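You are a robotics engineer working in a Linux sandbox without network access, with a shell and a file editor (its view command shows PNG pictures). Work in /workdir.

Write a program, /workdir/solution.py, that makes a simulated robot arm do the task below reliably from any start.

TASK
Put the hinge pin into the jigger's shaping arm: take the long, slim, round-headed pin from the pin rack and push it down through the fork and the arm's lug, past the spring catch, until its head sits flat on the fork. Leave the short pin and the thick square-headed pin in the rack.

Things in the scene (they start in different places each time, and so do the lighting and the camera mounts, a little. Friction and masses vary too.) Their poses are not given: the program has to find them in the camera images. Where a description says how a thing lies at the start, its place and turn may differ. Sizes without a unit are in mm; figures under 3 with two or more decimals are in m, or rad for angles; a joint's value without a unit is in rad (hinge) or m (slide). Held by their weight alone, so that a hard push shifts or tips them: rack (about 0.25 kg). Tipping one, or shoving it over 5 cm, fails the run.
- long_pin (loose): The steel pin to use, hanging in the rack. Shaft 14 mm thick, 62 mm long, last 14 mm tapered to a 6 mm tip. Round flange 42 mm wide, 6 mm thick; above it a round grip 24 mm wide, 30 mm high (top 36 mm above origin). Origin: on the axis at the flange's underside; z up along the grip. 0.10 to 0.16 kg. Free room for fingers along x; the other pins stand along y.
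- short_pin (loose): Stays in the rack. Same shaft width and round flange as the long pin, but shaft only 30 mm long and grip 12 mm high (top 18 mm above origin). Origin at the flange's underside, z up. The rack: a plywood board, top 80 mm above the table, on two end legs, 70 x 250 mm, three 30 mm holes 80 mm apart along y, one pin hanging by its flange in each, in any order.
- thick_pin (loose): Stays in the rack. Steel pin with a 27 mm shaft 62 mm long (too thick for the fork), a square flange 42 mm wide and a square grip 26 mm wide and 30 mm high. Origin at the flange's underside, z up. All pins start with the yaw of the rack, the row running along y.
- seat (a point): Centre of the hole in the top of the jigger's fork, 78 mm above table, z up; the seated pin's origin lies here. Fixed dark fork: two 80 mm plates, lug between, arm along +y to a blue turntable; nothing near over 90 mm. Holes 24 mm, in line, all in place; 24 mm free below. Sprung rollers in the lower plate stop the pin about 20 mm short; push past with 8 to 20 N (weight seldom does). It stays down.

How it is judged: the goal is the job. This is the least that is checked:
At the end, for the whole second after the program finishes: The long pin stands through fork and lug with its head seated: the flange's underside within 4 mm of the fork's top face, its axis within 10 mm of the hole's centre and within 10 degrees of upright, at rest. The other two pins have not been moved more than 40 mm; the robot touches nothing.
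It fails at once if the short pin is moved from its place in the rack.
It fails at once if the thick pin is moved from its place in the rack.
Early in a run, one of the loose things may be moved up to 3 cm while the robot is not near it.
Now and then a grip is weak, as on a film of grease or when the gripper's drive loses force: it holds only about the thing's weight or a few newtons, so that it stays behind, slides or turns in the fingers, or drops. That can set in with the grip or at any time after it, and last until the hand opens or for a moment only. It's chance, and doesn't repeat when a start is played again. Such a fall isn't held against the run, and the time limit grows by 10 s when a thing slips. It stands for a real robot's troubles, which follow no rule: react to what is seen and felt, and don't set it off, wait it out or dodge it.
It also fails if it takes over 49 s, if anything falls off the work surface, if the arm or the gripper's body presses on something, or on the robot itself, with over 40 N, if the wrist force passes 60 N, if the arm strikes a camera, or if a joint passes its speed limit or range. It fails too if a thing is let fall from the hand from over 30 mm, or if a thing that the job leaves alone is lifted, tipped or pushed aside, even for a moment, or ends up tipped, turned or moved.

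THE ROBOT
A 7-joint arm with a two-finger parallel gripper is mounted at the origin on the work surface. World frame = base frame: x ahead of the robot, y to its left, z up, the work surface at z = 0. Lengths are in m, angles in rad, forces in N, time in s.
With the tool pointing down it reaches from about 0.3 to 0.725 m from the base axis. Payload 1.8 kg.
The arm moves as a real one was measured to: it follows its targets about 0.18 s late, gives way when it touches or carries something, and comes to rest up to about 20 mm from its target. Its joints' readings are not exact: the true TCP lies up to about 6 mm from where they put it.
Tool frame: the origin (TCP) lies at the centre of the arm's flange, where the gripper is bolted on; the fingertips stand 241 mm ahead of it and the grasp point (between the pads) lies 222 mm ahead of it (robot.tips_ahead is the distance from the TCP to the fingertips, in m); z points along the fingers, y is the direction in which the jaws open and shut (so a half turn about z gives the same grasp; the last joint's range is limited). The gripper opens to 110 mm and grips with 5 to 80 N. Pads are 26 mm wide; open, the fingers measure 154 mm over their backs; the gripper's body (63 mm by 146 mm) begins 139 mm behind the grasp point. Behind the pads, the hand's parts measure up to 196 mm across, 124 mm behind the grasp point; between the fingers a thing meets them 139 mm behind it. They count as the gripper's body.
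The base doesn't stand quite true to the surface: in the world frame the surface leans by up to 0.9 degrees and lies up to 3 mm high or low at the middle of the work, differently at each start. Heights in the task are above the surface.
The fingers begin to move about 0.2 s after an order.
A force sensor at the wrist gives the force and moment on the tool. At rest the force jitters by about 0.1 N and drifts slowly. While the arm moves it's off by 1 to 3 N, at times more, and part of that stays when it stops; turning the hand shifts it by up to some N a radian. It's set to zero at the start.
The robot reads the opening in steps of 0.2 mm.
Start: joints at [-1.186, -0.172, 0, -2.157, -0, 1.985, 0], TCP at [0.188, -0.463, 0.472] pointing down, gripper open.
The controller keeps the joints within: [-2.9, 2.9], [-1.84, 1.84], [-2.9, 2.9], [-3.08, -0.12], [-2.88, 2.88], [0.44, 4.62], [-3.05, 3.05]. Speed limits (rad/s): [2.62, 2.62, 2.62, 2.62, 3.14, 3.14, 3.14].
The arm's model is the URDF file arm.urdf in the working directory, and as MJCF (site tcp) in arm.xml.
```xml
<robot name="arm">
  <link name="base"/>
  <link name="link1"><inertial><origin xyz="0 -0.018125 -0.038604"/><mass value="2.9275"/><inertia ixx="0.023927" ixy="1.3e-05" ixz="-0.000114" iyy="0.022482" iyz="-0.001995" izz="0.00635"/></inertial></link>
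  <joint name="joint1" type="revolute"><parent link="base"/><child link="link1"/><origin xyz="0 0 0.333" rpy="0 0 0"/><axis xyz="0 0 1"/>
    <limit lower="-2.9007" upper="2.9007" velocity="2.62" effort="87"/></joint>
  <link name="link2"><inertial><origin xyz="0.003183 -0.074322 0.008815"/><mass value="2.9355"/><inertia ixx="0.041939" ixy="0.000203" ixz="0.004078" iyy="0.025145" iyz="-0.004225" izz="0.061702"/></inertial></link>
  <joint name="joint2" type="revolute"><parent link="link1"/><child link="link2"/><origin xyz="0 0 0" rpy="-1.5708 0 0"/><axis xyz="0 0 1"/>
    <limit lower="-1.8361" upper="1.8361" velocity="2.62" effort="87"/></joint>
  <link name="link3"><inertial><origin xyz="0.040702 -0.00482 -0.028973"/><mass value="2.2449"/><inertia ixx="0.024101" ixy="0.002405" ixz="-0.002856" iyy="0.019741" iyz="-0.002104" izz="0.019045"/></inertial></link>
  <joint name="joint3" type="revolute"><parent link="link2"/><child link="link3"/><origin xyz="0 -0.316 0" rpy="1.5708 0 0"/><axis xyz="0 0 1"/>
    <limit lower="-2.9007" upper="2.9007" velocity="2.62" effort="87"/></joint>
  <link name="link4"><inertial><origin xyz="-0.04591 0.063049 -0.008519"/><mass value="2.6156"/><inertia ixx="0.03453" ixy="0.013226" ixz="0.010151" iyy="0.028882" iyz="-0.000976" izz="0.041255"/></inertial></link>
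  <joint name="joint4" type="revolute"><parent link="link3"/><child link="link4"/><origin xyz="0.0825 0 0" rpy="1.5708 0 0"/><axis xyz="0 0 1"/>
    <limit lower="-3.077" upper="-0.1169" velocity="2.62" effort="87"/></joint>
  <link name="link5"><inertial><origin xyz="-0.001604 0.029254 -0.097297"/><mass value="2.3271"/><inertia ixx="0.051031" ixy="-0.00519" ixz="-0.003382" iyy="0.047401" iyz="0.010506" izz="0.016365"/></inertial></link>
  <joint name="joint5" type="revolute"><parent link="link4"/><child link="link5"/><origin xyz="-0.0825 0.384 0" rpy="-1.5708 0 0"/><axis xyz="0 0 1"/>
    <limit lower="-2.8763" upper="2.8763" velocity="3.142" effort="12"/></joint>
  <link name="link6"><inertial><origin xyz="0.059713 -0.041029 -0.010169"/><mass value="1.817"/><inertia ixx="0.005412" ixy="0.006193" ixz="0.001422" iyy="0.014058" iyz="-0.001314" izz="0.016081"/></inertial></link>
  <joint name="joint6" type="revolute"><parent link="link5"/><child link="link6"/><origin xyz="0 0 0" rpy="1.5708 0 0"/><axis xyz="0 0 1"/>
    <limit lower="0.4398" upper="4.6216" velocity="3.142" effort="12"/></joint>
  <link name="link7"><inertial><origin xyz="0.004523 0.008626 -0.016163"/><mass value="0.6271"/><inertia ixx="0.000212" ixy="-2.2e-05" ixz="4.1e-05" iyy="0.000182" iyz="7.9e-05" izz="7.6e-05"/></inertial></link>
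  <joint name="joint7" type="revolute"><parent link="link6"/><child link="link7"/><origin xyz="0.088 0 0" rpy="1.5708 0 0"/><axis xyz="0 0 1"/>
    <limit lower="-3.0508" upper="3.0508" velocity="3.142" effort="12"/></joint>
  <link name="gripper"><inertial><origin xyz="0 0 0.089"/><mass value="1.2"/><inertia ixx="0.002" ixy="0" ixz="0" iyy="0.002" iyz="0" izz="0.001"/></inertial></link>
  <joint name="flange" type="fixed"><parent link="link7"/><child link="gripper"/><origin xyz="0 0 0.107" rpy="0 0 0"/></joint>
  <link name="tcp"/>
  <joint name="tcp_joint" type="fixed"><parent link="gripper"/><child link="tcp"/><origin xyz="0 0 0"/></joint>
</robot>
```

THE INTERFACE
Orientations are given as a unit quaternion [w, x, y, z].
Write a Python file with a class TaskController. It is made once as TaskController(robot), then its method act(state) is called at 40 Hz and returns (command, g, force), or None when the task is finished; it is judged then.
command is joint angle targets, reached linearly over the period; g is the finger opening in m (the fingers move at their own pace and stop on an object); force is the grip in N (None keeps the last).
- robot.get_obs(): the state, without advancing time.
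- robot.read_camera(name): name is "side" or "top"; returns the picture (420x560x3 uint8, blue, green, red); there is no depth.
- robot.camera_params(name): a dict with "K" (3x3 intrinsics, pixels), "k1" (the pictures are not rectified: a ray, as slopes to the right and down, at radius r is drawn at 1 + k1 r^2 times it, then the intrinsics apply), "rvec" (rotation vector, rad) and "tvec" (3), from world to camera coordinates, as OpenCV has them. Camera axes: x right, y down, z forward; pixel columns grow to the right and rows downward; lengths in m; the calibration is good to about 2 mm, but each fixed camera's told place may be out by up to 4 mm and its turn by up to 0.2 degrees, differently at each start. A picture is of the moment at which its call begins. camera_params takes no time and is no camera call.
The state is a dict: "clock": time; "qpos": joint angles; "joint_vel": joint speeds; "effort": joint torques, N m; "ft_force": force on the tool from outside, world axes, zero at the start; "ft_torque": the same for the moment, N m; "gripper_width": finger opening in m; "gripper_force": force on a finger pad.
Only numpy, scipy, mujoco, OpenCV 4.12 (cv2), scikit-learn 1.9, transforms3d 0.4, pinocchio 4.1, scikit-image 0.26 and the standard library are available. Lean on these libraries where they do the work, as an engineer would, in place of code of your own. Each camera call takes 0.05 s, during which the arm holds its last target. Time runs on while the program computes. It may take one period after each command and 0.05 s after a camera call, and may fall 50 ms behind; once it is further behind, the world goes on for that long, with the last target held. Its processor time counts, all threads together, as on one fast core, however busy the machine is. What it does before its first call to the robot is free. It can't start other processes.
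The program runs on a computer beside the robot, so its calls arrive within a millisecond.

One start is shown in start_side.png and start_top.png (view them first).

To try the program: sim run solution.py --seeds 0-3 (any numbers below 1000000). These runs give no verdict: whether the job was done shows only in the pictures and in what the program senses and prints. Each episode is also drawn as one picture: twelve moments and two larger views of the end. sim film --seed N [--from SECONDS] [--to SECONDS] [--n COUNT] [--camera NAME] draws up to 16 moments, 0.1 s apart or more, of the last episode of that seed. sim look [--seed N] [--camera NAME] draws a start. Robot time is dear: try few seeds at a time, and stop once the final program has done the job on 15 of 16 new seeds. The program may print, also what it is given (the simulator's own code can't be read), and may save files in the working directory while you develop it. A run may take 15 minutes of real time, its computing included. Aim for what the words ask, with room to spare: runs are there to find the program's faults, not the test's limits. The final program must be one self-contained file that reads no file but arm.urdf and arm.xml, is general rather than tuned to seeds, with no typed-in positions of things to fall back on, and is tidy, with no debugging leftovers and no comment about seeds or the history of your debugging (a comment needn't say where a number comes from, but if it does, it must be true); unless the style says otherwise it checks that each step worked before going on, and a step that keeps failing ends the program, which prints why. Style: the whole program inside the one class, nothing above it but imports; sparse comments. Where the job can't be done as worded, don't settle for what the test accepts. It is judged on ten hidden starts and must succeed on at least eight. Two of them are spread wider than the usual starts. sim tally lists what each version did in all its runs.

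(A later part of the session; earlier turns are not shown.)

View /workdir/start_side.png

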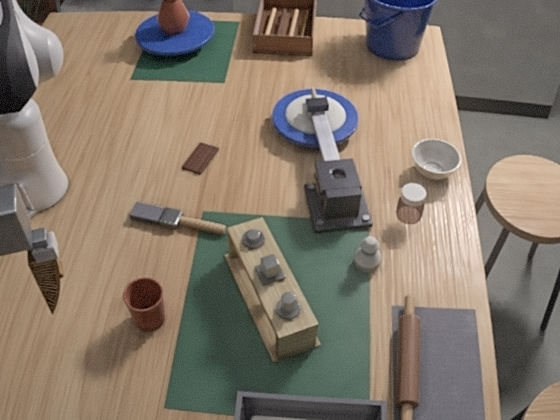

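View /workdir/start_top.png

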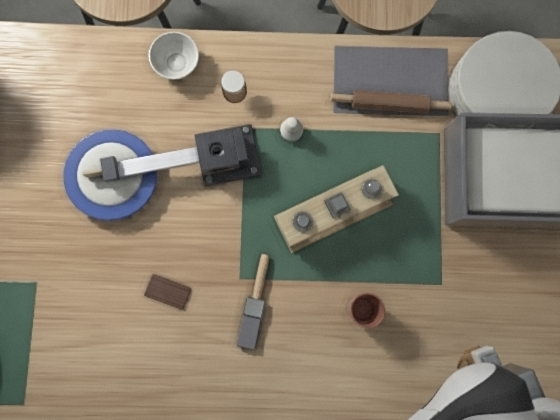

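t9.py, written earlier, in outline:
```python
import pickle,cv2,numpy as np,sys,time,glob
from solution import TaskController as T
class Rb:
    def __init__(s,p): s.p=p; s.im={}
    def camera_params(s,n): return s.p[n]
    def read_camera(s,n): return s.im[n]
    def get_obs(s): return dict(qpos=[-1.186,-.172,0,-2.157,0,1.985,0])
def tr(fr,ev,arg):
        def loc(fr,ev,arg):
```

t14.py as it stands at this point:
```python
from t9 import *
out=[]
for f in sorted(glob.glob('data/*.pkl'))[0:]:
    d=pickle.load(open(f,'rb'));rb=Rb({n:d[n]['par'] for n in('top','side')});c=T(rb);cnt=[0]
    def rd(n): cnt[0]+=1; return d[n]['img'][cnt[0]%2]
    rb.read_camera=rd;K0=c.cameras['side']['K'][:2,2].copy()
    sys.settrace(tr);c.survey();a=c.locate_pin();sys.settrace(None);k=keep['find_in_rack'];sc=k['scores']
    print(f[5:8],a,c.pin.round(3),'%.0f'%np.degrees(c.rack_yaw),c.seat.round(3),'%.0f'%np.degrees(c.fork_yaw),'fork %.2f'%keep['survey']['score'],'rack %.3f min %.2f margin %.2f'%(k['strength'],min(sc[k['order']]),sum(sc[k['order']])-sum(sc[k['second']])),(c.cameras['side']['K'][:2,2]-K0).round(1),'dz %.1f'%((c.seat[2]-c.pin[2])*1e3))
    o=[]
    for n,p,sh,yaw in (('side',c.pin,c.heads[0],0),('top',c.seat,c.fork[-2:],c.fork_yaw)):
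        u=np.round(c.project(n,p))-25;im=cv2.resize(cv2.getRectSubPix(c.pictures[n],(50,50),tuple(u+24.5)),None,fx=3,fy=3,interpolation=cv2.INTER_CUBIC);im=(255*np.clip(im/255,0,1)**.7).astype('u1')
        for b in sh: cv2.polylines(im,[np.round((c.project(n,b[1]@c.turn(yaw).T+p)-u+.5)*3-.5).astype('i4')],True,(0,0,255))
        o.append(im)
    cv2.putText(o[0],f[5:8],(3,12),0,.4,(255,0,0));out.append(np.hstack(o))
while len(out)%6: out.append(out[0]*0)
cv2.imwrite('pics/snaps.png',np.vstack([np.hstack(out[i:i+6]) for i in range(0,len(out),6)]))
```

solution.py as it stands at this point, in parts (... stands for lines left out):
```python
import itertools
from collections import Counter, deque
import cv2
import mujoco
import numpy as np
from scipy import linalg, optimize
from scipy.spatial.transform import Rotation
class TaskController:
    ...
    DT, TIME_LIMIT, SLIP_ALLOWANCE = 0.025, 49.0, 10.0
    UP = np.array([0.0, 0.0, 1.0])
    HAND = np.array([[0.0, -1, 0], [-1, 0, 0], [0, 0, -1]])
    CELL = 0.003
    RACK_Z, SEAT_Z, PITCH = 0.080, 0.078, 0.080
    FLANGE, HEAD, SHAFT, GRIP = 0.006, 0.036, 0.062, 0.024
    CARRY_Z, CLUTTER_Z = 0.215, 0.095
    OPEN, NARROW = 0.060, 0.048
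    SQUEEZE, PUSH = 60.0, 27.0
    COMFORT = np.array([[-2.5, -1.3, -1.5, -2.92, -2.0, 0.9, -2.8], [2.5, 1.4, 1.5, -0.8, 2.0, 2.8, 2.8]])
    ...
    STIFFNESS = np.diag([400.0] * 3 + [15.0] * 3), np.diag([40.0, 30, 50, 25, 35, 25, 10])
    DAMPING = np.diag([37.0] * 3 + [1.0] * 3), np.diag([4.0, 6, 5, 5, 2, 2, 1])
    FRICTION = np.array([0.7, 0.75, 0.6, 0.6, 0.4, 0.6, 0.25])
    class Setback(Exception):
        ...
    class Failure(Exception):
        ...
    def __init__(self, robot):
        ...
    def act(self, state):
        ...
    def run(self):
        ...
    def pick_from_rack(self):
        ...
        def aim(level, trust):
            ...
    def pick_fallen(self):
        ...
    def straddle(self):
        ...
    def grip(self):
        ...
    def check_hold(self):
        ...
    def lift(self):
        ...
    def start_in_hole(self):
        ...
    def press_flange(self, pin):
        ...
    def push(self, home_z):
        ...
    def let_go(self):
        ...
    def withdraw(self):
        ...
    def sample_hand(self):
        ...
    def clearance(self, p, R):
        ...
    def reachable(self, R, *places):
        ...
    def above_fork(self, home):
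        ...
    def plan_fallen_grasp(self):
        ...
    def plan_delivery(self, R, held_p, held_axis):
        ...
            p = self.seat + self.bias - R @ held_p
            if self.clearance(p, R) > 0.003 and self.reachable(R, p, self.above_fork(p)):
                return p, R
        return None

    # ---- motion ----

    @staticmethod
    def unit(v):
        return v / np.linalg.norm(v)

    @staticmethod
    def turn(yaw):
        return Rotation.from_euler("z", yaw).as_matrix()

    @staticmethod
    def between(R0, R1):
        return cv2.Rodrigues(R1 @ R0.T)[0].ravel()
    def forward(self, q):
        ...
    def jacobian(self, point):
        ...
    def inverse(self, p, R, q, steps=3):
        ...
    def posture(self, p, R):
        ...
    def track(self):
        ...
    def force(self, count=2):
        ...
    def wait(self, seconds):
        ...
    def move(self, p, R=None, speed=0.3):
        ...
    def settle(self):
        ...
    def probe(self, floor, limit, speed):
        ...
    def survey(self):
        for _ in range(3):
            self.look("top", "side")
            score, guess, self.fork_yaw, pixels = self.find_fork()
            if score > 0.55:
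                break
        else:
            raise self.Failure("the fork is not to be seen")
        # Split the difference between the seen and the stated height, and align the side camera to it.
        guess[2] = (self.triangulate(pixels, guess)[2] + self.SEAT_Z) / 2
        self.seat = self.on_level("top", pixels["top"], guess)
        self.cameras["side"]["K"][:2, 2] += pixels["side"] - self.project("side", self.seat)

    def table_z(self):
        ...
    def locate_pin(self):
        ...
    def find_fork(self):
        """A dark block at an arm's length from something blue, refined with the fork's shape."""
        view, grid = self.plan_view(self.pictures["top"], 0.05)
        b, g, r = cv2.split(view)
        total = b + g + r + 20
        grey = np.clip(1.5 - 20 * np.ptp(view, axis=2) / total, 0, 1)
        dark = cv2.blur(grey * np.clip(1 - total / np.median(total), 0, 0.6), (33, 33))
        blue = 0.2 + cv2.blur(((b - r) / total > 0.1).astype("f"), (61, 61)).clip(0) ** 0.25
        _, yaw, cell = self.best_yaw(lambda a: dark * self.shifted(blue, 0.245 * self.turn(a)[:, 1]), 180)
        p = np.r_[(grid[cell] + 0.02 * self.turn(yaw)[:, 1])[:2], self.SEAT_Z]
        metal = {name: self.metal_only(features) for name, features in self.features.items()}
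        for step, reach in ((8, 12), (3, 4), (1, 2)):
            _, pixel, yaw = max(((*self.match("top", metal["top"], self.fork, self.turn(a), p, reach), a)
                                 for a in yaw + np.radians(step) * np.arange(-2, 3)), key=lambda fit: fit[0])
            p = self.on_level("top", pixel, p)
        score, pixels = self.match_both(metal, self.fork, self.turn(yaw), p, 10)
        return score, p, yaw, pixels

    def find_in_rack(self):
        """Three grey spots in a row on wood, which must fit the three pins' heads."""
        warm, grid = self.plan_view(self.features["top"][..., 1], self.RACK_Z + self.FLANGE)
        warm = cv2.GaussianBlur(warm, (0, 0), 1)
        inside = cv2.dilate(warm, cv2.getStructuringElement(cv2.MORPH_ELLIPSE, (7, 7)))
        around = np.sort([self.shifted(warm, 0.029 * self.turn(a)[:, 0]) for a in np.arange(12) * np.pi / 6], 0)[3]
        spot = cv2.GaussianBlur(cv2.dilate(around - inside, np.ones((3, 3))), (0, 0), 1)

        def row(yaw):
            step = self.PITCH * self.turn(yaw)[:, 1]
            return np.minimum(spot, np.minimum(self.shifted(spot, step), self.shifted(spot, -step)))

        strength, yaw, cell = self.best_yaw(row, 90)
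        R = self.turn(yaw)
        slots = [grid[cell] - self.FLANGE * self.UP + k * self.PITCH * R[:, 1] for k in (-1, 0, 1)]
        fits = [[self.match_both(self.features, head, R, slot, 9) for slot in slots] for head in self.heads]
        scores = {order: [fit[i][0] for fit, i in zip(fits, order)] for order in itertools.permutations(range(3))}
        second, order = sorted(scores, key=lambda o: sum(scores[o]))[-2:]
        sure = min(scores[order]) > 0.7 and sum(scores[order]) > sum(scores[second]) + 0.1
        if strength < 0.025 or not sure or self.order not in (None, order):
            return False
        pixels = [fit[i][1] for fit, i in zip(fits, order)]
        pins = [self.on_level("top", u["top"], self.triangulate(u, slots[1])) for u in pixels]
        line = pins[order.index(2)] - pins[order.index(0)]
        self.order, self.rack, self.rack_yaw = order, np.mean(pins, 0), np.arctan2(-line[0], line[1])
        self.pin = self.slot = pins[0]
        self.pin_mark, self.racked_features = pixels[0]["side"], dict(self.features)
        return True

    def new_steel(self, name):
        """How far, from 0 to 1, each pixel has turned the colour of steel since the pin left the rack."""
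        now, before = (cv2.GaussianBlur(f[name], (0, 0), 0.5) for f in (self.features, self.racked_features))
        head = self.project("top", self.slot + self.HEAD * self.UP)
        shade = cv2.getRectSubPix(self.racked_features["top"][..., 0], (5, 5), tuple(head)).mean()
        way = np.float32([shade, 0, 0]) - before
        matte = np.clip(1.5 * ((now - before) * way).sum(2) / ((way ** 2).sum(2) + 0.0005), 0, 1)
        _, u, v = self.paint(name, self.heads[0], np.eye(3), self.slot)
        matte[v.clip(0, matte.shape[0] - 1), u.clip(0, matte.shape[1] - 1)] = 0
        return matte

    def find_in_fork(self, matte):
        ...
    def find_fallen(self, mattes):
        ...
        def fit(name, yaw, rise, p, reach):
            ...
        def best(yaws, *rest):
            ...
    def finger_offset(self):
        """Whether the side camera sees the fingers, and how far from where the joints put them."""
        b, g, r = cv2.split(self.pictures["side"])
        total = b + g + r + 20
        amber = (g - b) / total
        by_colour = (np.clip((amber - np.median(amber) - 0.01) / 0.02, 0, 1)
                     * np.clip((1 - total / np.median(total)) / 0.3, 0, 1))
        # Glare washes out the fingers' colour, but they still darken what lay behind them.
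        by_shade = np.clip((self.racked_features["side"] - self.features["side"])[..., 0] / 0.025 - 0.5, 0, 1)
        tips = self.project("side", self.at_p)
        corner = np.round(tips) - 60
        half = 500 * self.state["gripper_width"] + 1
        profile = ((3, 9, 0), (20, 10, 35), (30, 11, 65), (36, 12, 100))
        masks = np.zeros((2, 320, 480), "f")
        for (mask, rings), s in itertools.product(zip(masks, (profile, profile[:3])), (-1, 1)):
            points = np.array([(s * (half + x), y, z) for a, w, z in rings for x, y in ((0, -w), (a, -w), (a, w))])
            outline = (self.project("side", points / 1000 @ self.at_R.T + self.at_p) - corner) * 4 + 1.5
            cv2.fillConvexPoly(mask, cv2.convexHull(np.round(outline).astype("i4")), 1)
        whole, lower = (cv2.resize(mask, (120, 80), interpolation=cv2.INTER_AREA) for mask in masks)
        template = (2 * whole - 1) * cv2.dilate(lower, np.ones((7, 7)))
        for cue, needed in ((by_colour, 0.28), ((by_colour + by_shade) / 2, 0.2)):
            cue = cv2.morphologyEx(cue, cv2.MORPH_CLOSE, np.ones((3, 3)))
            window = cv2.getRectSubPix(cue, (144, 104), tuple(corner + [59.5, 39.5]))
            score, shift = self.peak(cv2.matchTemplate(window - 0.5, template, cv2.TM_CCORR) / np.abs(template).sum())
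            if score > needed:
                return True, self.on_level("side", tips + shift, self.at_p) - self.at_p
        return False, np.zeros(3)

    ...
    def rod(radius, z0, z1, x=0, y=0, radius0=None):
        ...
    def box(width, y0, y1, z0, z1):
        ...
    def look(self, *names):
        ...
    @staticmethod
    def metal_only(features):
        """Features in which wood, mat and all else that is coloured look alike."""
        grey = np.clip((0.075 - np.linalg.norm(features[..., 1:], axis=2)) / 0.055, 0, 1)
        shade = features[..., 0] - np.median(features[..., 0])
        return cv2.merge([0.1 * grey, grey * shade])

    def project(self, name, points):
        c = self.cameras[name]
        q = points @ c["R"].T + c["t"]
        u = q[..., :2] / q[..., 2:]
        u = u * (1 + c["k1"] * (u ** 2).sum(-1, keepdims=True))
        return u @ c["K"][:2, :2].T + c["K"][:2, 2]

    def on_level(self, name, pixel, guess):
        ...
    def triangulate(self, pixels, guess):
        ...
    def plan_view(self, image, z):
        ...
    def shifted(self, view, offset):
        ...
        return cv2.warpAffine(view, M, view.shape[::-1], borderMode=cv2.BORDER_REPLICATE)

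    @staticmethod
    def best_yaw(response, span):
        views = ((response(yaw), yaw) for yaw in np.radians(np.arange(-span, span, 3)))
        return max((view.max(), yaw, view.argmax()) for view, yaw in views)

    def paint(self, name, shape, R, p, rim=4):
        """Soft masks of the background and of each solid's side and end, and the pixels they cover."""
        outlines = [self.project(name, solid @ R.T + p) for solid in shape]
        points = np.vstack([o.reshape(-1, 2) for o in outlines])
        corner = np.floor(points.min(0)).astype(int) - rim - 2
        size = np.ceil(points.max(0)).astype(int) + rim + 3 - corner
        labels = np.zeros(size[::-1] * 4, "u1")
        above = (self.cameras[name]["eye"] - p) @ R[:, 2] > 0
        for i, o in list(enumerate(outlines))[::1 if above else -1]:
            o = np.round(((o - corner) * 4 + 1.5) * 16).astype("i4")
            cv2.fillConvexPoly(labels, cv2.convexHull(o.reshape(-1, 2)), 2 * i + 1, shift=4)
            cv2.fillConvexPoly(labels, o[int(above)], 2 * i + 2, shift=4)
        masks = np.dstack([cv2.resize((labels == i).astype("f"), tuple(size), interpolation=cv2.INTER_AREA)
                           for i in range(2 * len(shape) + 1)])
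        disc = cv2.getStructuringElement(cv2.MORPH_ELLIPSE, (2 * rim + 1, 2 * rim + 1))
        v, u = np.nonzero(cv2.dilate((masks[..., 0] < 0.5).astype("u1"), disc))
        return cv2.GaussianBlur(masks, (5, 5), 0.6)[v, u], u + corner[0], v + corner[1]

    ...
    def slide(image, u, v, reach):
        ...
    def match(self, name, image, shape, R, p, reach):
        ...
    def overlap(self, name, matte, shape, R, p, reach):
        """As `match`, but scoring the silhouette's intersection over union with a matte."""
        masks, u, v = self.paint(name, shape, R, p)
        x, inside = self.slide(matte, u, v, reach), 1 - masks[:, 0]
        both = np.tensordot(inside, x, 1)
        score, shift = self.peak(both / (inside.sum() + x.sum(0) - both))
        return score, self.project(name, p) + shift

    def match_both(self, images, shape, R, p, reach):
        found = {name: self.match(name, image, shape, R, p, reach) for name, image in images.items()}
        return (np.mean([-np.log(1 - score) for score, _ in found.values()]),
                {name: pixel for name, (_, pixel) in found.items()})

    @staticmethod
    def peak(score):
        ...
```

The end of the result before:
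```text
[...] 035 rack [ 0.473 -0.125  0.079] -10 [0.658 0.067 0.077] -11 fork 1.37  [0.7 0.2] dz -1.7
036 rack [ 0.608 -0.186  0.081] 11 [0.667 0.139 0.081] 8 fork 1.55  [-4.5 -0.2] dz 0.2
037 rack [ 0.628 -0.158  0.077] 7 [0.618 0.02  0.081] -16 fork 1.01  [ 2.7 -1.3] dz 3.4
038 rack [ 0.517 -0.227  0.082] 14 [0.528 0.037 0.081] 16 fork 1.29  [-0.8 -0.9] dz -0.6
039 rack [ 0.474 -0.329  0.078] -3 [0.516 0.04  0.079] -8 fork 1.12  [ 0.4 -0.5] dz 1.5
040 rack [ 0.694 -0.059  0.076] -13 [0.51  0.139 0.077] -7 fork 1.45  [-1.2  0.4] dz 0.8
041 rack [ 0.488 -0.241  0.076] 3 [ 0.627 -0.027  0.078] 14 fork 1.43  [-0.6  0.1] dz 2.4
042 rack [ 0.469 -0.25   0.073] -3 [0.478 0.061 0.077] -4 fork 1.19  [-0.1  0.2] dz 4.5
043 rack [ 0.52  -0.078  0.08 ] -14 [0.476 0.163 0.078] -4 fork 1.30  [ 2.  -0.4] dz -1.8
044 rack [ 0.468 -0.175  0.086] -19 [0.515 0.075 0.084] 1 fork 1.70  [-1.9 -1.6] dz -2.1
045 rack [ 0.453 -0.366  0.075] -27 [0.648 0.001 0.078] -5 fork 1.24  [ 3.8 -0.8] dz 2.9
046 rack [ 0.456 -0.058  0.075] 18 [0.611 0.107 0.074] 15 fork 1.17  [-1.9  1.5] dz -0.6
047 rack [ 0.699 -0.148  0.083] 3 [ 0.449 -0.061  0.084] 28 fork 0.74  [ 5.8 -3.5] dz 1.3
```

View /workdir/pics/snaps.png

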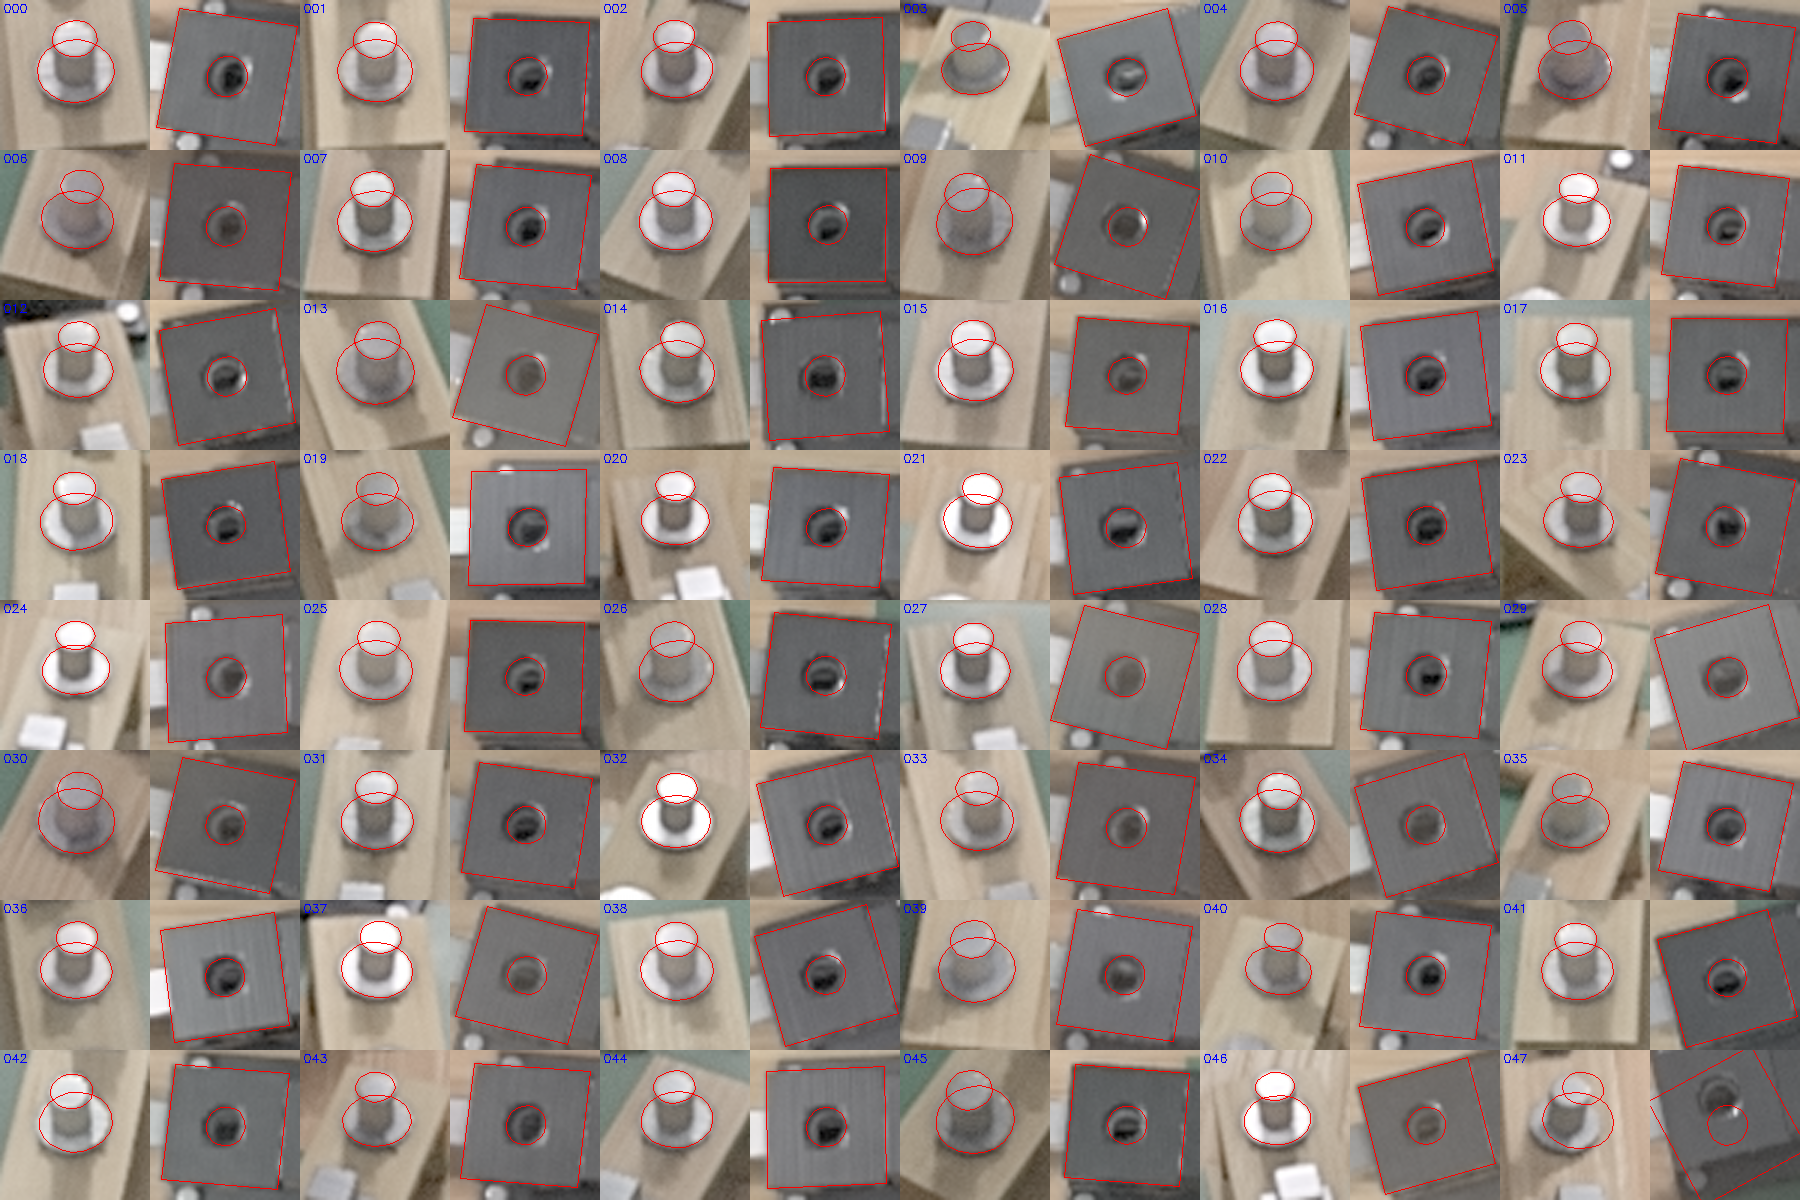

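```bash
cd /workdir; cat > t15.py <<'E'
from t9 import *
rows=[]
for k in (47,12,37,34):
    d=pickle.load(open('data/%03d.pkl'%k,'rb'));rb=Rb({n:d[n]['par'] for n in('top','side')});c=T(rb);rb.im={n:d[n]['img'][0] for n in ('top','side')};c.survey();o=[]
    for n in c.cameras:
        u=tuple(c.project(n,c.seat-[0,0,.03]));m=c.metal_only(c.features[n])
        for im in (c.pictures[n],cv2.cvtColor(m[...,0]*2550,8),cv2.cvtColor(m[...,1]*1200+150,8)):
            o.append(cv2.resize(cv2.getRectSubPix(im,(110,110),u),None,fx=2.8,fy=2.8))
    rows.append(np.hstack(o))
cv2.imwrite('pics/snaps.png',np.vstack(rows).clip(0,255).astype('u1'))
E
python3 t15.py
```

View /workdir/pics/snaps.png

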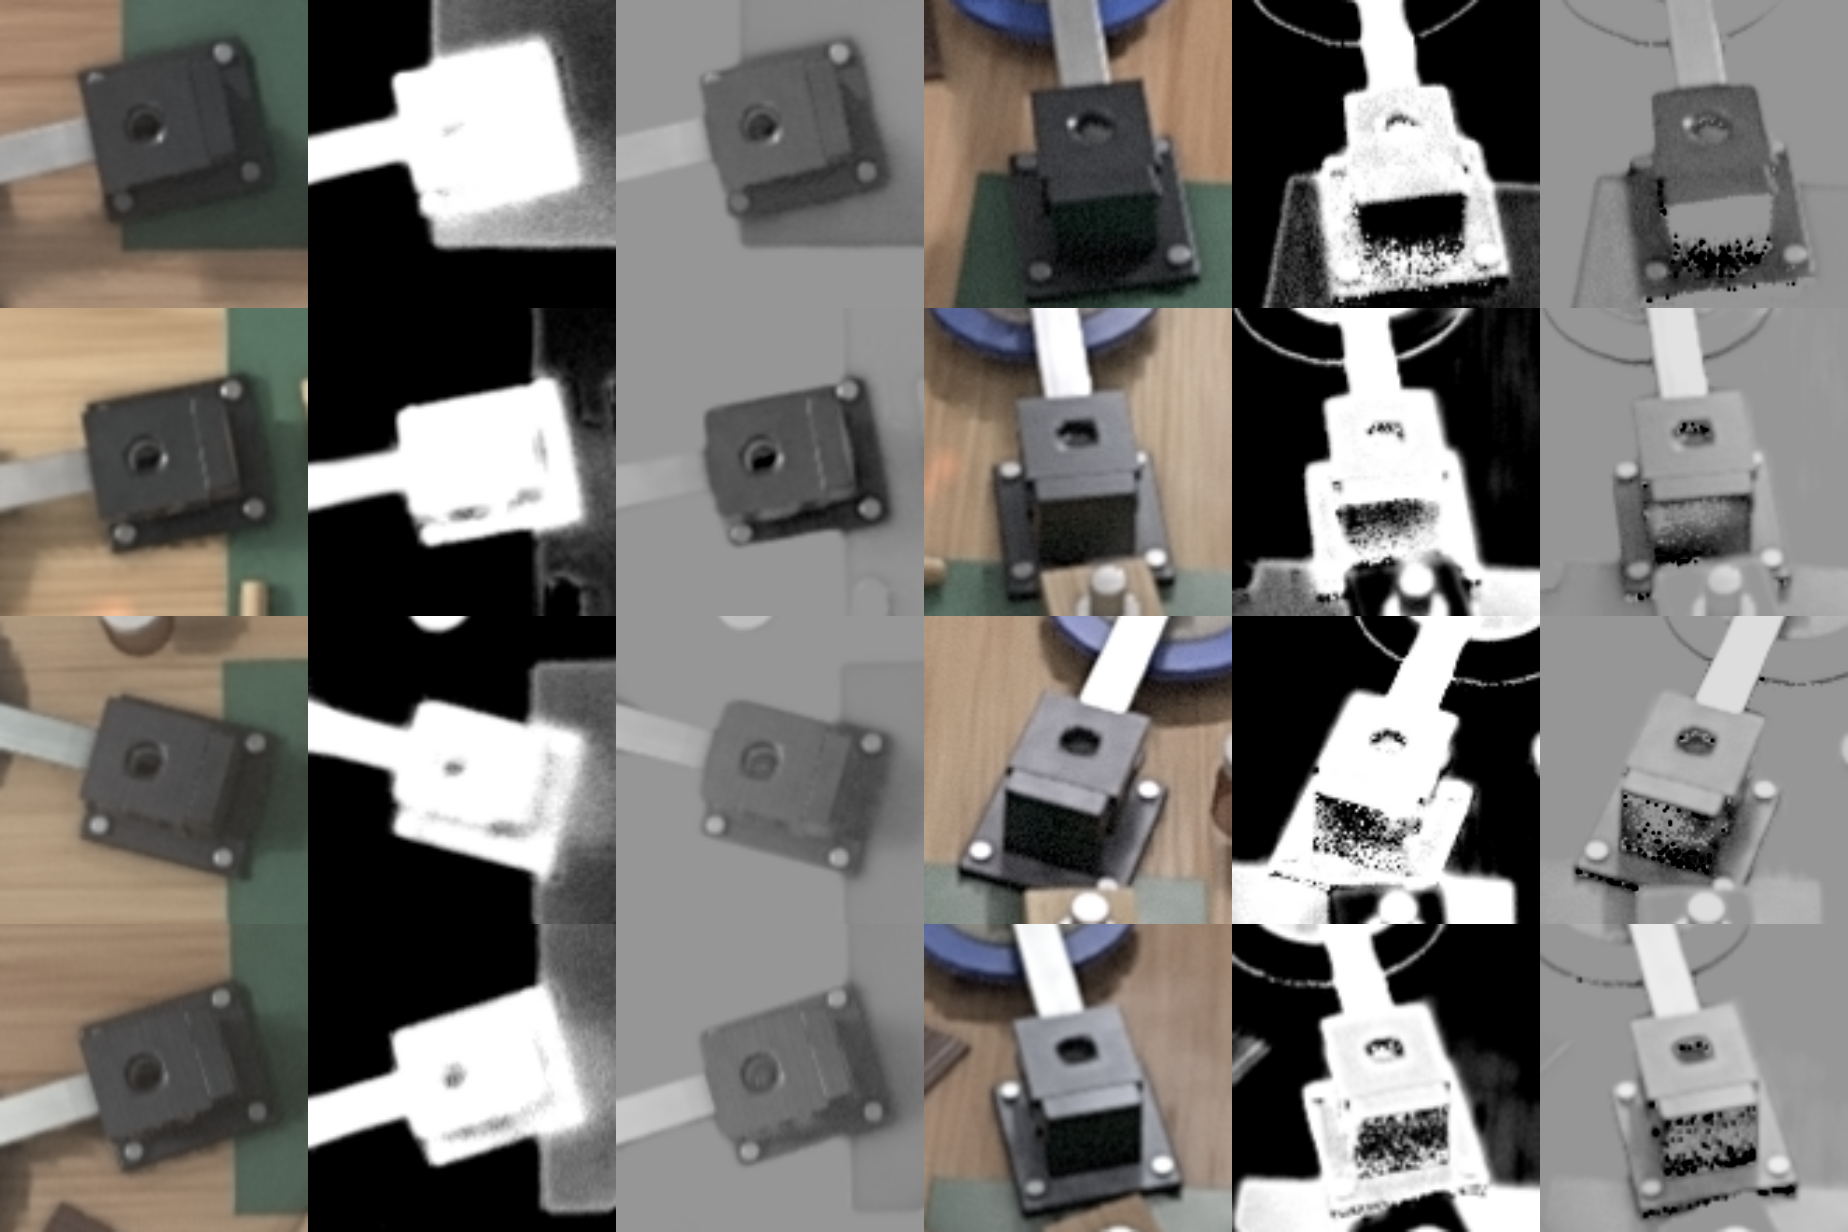

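```bash
cd /workdir; python3 - <<'E'
s=open('solution.py').read()
def rep(a,b):
    global s
    assert a in s,a
    s=s.replace(a,b)
def cut(a,b,new):
    global s
    i=s.index(a);j=s.index(b,i) if b else len(s);s=s[:i]+new+s[j:]
cut("    @staticmethod\n    def metal_only","    def project(self",'''    @staticmethod
    def edges(image, faint):
        """Edge directions as double-angle vectors, of unit length for gradients well above `faint`."""
        gx, gy = (cv2.Sobel(image, -1, *order, scale=1 / 8) for order in ((1, 0), (0, 1)))
        xx, yy, xy = (np.einsum("ijc,ijc->ij", a, b) for a, b in ((gx, gx), (gy, gy), (gx, gy)))
        return np.dstack([xx - yy, 2 * xy]) / (xx + yy + faint ** 2)[..., None]

''')
cut("        metal = {name","        return score, p, yaw, pixels",'''        edges = {name: self.edges(features, 0.005) for name, features in self.features.items()}
        for step, reach in ((4, 14), (1, 4)):
            _, pixel, yaw = max(((*self.outline("top", edges["top"], self.fork, self.turn(a), p, reach), a)
                                 for a in yaw + np.radians(step) * np.arange(-4, 5)), key=lambda fit: fit[0])
            p = self.on_level("top", pixel, p)
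        score, pixels = self.in_both(self.outline, edges, self.fork, self.turn(yaw), p, 10)
''')
cut("    def match_both","    @staticmethod\n    def peak",'''    def outline(self, name, edges, shape, R, p, reach):
        """As `match`, but scoring how the shape's edges line up with the picture's."""
        masks, u, v = self.paint(name, shape, R, p)
        drawn = self.edges(masks, 0.25)[v, u]
        on_edge = np.linalg.norm(drawn, axis=1) > 0.1
''')
cut("    def paint(","    @staticmethod\n    def peak",'''    def paint(self, name, shape, R, p):
        """Soft masks of the background and of each solid's side and end, and their corner's pixel."""
        outlines = [self.project(name, solid @ R.T + p) for solid in shape]
        points = np.vstack([o.reshape(-1, 2) for o in outlines])
        corner = np.floor(points.min(0)).astype(int) - 6
        size = np.ceil(points.max(0)).astype(int) + 7 - corner
        labels = np.zeros(size[::-1] * 4, "u1")
        above = (self.cameras[name]["eye"] - p) @ R[:, 2] > 0
        for i, o in list(enumerate(outlines))[::1 if above else -1]:
            o = np.round(((o - corner) * 4 + 1.5) * 16).astype("i4")
            cv2.fillConvexPoly(labels, cv2.convexHull(o.reshape(-1, 2)), 2 * i + 1, shift=4)
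            cv2.fillConvexPoly(labels, o[int(above)], 2 * i + 2, shift=4)
        masks = np.dstack([cv2.resize((labels == i).astype("f"), tuple(size), interpolation=cv2.INTER_AREA)
                           for i in range(2 * len(shape) + 1)])
        return cv2.GaussianBlur(masks, (5, 5), 0.6), corner

    @staticmethod
    def with_rim(masks):
        disc = cv2.getStructuringElement(cv2.MORPH_ELLIPSE, (9, 9))
        return cv2.dilate((masks[..., 0] < 0.5).astype("u1"), disc) > 0

    @staticmethod
    def slide(image, where, corner, reach):
        """The image at the chosen pixels of a patch, for every shift of up to `reach` pixels."""
        v, u = np.nonzero(where)
        k = np.arange(-reach, reach + 1)
        rows = np.clip(v[:, None, None] + corner[1] + k[:, None], 0, image.shape[0] - 1)
        columns = np.clip(u[:, None, None] + corner[0] + k, 0, image.shape[1] - 1)
        return image.reshape(-1, *image.shape[2:]).take(rows * image.shape[1] + columns, axis=0)

    def match(self, name, features, shape, R, p, reach):
        """Slide a shape over a picture; return the best score and the pixel of the shape's origin.
        The score is the share of the variance that one colour per face explains."""
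        masks, corner = self.paint(name, shape, R, p)
        where = self.with_rim(masks)
        x = self.slide(features, where, corner, reach)
        x -= x.mean(0)
        faces = np.tensordot(linalg.orth(masks[where], 1e-3).T, x, 1)
        explained, total = (np.einsum("nijc,nijc->ij", a, a) for a in (faces, x))
        return self.peak(explained / (total + 5e-5 * len(x)), self.project(name, p))

    def overlap(self, name, matte, shape, R, p, reach):
        """As `match`, but scoring the silhouette's intersection over union with a matte."""
        masks, corner = self.paint(name, shape, R, p)
        where = self.with_rim(masks)
        x, inside = self.slide(matte, where, corner, reach), 1 - masks[where, 0]
        both = np.tensordot(inside, x, 1)
        return self.peak(both / (inside.sum() + x.sum(0) - both), self.project(name, p))

    def outline(self, name, edges, shape, R, p, reach):
        """As `match`, but scoring how well the shape's edges line up with the picture's."""
        masks, corner = self.paint(name, shape, R, p)
        drawn = self.edges(masks, 0.4)
        strength = np.linalg.norm(drawn, axis=2)
        where = strength > 0.15
        score = np.einsum("nijc,nc->ij", self.slide(edges, where, corner, reach), drawn[where])
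        return self.peak(score / strength[where].sum(), self.project(name, p))

    @staticmethod
    def in_both(method, images, *arguments):
        found = {name: method(name, image, *arguments) for name, image in images.items()}
        return np.mean([score for score, _ in found.values()]), {name: pixel for name, (_, pixel) in found.items()}

''')
cut("    def peak(",None,'''    def peak(score, middle):
        """The top of a square score map whose middle is at the given pixel, and its sub-pixel place."""
        i, j = np.unravel_index(score[1:-1, 1:-1].argmax(), (len(score) - 2,) * 2)
        fine = [np.clip(0.5 * (a - c) / min(a - 2 * b + c, -1e-9), -1, 1)
                for a, b, c in (score[i + 1, j:j + 3], score[i:i + 3, j + 1])]
        return float(score[i + 1, j + 1]), middle + [j, i] + 1 - len(score) // 2 + fine
''')
rep("self.match_both(self.features, head","self.in_both(self.match, self.features, head")
rep("min(scores[order]) > 0.7 and sum(scores[order]) > sum(scores[second]) + 0.1","min(scores[order]) > 0.55 and sum(scores[order]) > sum(scores[second]) + 0.025")
cut('        _, u, v = self.paint(name, self.heads[0], np.eye(3), self.slot)',"        return matte",'''        emptied = self.project(name, np.vstack([solid.reshape(-1, 3) for solid in self.heads[0]]) + self.slot)
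        hull = cv2.convexHull(np.round(emptied).astype("i4"))
        cv2.polylines(cv2.fillConvexPoly(matte, hull, 0), [hull], True, 0, 7)
''')
rep('''            score, shift = self.peak(cv2.matchTemplate(window - 0.5, template, cv2.TM_CCORR) / np.abs(template).sum())
            if score > needed:
                return True, self.on_level("side", tips + shift, self.at_p) - self.at_p''','''            score, pixel = self.peak(cv2.matchTemplate(window - 0.5, template, cv2.TM_CCORR), tips)
            if score > needed * np.abs(template).sum():
                return True, self.on_level("side", pixel, self.at_p) - self.at_p''')
rep("if score > 0.55:\n                break","if score > 0.25:\n                break")
open('solution.py','w').write(s)
E
time OMP_NUM_THREADS=1 python3 t14.py
```

View /workdir/pics/snaps.png

```text
000 rack [ 0.537 -0.291  0.078] 11 [0.44  0.123 0.082] -9 fork 0.70 rack 0.055 min 0.80 margin 0.24 [-2.8 -0.6] dz 3.6
001 rack [ 0.552 -0.275  0.077] 7 [0.598 0.144 0.081] -2 fork 0.71 rack 0.059 min 0.78 margin 0.20 [-0.8 -0.8] dz 4.7
002 rack [ 0.423 -0.168  0.075] -15 [0.553 0.067 0.077] 3 fork 0.71 rack 0.067 min 0.76 margin 0.20 [0.3 0.3] dz 1.6
003 rack [ 0.447 -0.099  0.071] -14 [0.642 0.125 0.072] 16 fork 0.67 rack 0.067 min 0.76 margin 0.10 [0.9 1.8] dz 0.8
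004 rack [ 0.532 -0.261  0.08 ] -14 [0.593 0.078 0.081] -15 fork 0.66 rack 0.068 min 0.82 margin 0.23 [ 0. -1.] dz 1.2
005 rack [ 0.437 -0.235  0.073] -4 [0.531 0.167 0.081] -8 fork 0.65 rack 0.076 min 0.75 margin 0.12 [-0.6 -0.9] dz 7.8
006 rack [ 0.654 -0.205  0.08 ] -11 [0.494 0.144 0.081] -4 fork 0.63 rack 0.062 min 0.77 margin 0.16 [ 2.1 -1.3] dz 1.3
007 rack [ 0.505 -0.27   0.078] -3 [0.55  0.131 0.083] -4 fork 0.71 rack 0.069 min 0.81 margin 0.23 [-0.7 -1.3] dz 4.4
008 rack [ 0.525 -0.245  0.077] -20 [0.638 0.105 0.077] 2 fork 0.69 rack 0.070 min 0.79 margin 0.21 [-1.4  0.7] dz -0.5
009 rack [ 0.395 -0.371  0.082] -3 [0.516 0.01  0.085] -17 fork 0.61 rack 0.068 min 0.79 margin 0.19 [-0.6 -2.3] dz 3.5
010 rack [ 0.456 -0.206  0.081] 16 [0.609 0.125 0.08 ] 11 fork 0.72 rack 0.072 min 0.70 margin 0.19 [-4.4  0.1] dz -1.0
011 rack [ 0.583 -0.101  0.078] -14 [0.665 0.078 0.078] -8 fork 0.70 rack 0.069 min 0.80 margin 0.24 [ 2.7 -0.6] dz 0.8
012 rack [ 0.559 -0.137  0.078] 15 [0.531 0.03  0.08 ] 10 fork 0.59 rack 0.058 min 0.77 margin 0.16 [-3.4 -0.1] dz 1.8
013 rack [ 0.635 -0.307  0.08 ] 19 [0.519 0.133 0.079] -16 fork 0.67 rack 0.050 min 0.76 margin 0.16 [-0.1 -0.3] dz -0.4
014 rack [ 0.658 -0.244  0.078] 10 [ 0.431 -0.038  0.075] 4 fork 0.68 rack 0.058 min 0.78 margin 0.22 [-0.5  1.1] dz -3.1
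015 rack [ 0.501 -0.27   0.07 ] -1 [0.679 0.105 0.073] -5 fork 0.68 rack 0.069 min 0.79 margin 0.24 [-1.9  1.8] dz 3.0
016 rack [ 0.533 -0.166  0.078] -4 [0.613 0.076 0.079] 9 fork 0.74 rack 0.065 min 0.79 margin 0.20 [-0.8 -0.1] dz 1.2
017 rack [ 0.612 -0.191  0.076] 1 [0.631 0.076 0.077] 0 fork 0.72 rack 0.051 min 0.76 margin 0.22 [-3.8  1.2] dz 0.9
018 rack [ 0.466 -0.192  0.083] 8 [0.659 0.066 0.081] 9 fork 0.65 rack 0.069 min 0.82 margin 0.19 [-1.8 -0.7] dz -2.3
019 rack [ 0.534 -0.194  0.076] 17 [0.527 0.142 0.077] -1 fork 0.68 rack 0.070 min 0.81 margin 0.16 [0.6 0.2] dz 1.0
020 rack [ 0.517 -0.074  0.083] 16 [0.667 0.146 0.085] -2 fork 0.75 rack 0.064 min 0.82 margin 0.25 [ 1.7 -2.6] dz 2.5
021 rack [ 0.678 -0.102  0.087] -10 [0.495 0.004 0.086] 9 fork 0.67 rack 0.081 min 0.84 margin 0.21 [ 1.5 -3. ] dz -1.1
022 rack [ 0.405 -0.31   0.072] -13 [0.592 0.068 0.077] 9 fork 0.74 rack 0.078 min 0.80 margin 0.23 [ 5.3 -0.6] dz 5.0
023 rack [ 0.639 -0.123  0.085] 44 [0.467 0.067 0.082] -12 fork 0.68 rack 0.064 min 0.75 margin 0.20 [ 2.2 -1.8] dz -2.1
024 rack [ 0.512 -0.057  0.081] -8 [0.394 0.165 0.081] 4 fork 0.69 rack 0.054 min 0.80 margin 0.18 [-3.3 -0.2] dz 0.2
025 rack [ 0.608 -0.246  0.074] -6 [0.66  0.136 0.073] -0 fork 0.70 rack 0.058 min 0.83 margin 0.25 [0.3 1.4] dz -1.0
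026 rack [ 0.439 -0.246  0.084] 20 [ 0.637 -0.007  0.083] -5 fork 0.66 rack 0.064 min 0.69 margin 0.19 [ 2.6 -2.1] dz -1.0
027 rack [ 0.552 -0.154  0.075] 13 [0.471 0.12  0.075] -14 fork 0.66 rack 0.067 min 0.78 margin 0.21 [-0.6  1. ] dz 0.1
028 rack [ 0.455 -0.29   0.072] 4 [0.509 0.14  0.079] -5 fork 0.70 rack 0.076 min 0.82 margin 0.23 [ 1.1 -0.5] dz 6.8
029 rack [ 0.625 -0.142  0.079] -10 [0.525 0.027 0.079] 16 fork 0.67 rack 0.055 min 0.79 margin 0.22 [ 2.  -0.5] dz -0.1
030 rack [ 0.639 -0.306  0.075] -22 [0.602 0.125 0.079] -12 fork 0.67 rack 0.081 min 0.82 margin 0.15 [ 0.9 -0.6] dz 4.0
031 rack [ 0.497 -0.186  0.075] 1 [0.676 0.046 0.077] -10 fork 0.70 rack 0.066 min 0.79 margin 0.19 [ 3.4 -0.2] dz 2.4
032 rack [ 0.591 -0.104  0.077] -21 [0.537 0.113 0.076] 14 fork 0.72 rack 0.068 min 0.81 margin 0.20 [-2.5  1.2] dz -1.3
033 rack [ 0.598 -0.206  0.082] 13 [0.495 0.159 0.082] -9 fork 0.65 rack 0.051 min 0.79 margin 0.18 [ 1.6 -1.7] dz 0.4
034 rack [ 0.598 -0.304  0.077] 28 [0.481 0.028 0.077] 16 fork 0.70 rack 0.068 min 0.82 margin 0.20 [ 2.5 -0.1] dz -0.0
035 rack [ 0.473 -0.125  0.078] -10 [0.659 0.067 0.077] -11 fork 0.70 rack 0.071 min 0.78 margin 0.18 [-0.1  0.2] dz -0.7
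036 rack [ 0.608 -0.186  0.081] 11 [0.668 0.139 0.082] 9 fork 0.74 rack 0.065 min 0.79 margin 0.28 [-5.1 -0.1] dz 0.6
037 rack [ 0.628 -0.158  0.078] 7 [0.619 0.023 0.079] -16 fork 0.61 rack 0.058 min 0.81 margin 0.19 [ 1.8 -0.7] dz 0.7
038 rack [ 0.517 -0.226  0.083] 14 [0.53  0.039 0.08 ] 17 fork 0.68 rack 0.063 min 0.79 margin 0.22 [-0.9 -0.5] dz -2.5
039 rack [ 0.474 -0.329  0.078] -3 [0.516 0.042 0.08 ] -9 fork 0.64 rack 0.069 min 0.74 margin 0.14 [-0.3 -0.5] dz 2.0
040 rack [ 0.694 -0.059  0.076] -13 [0.51  0.139 0.077] -7 fork 0.70 rack 0.058 min 0.77 margin 0.15 [-1.3  0.5] dz 0.8
041 rack [ 0.488 -0.241  0.076] 3 [ 0.628 -0.027  0.078] 14 fork 0.64 rack 0.077 min 0.76 margin 0.23 [-0.2  0.1] dz 1.9
042 rack [ 0.469 -0.25   0.073] -3 [0.478 0.062 0.077] -3 fork 0.70 rack 0.067 min 0.77 margin 0.19 [-1.1  0.6] dz 3.7
043 rack [ 0.52  -0.078  0.079] -14 [0.477 0.163 0.078] -4 fork 0.68 rack 0.075 min 0.80 margin 0.20 [ 1.2 -0.4] dz -0.9
044 rack [ 0.468 -0.175  0.086] -19 [0.516 0.075 0.085] 1 fork 0.74 rack 0.073 min 0.80 margin 0.20 [-2.5 -1.7] dz -1.2
045 rack [ 0.452 -0.366  0.076] -27 [0.65  0.002 0.077] -4 fork 0.70 rack 0.067 min 0.82 margin 0.17 [ 3.  -0.3] dz 1.6
046 rack [ 0.456 -0.058  0.076] 19 [0.613 0.109 0.074] 15 fork 0.69 rack 0.065 min 0.79 margin 0.20 [-2.4  1.7] dz -1.8
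047 rack [ 0.699 -0.148  0.084] 3 [ 0.468 -0.057  0.084] 13 fork 0.56 rack 0.063 min 0.78 margin 0.18 [ 1.4 -2.3] dz -0.3

real	0m19.701s
user	0m18.795s
sys	0m0.629s
```

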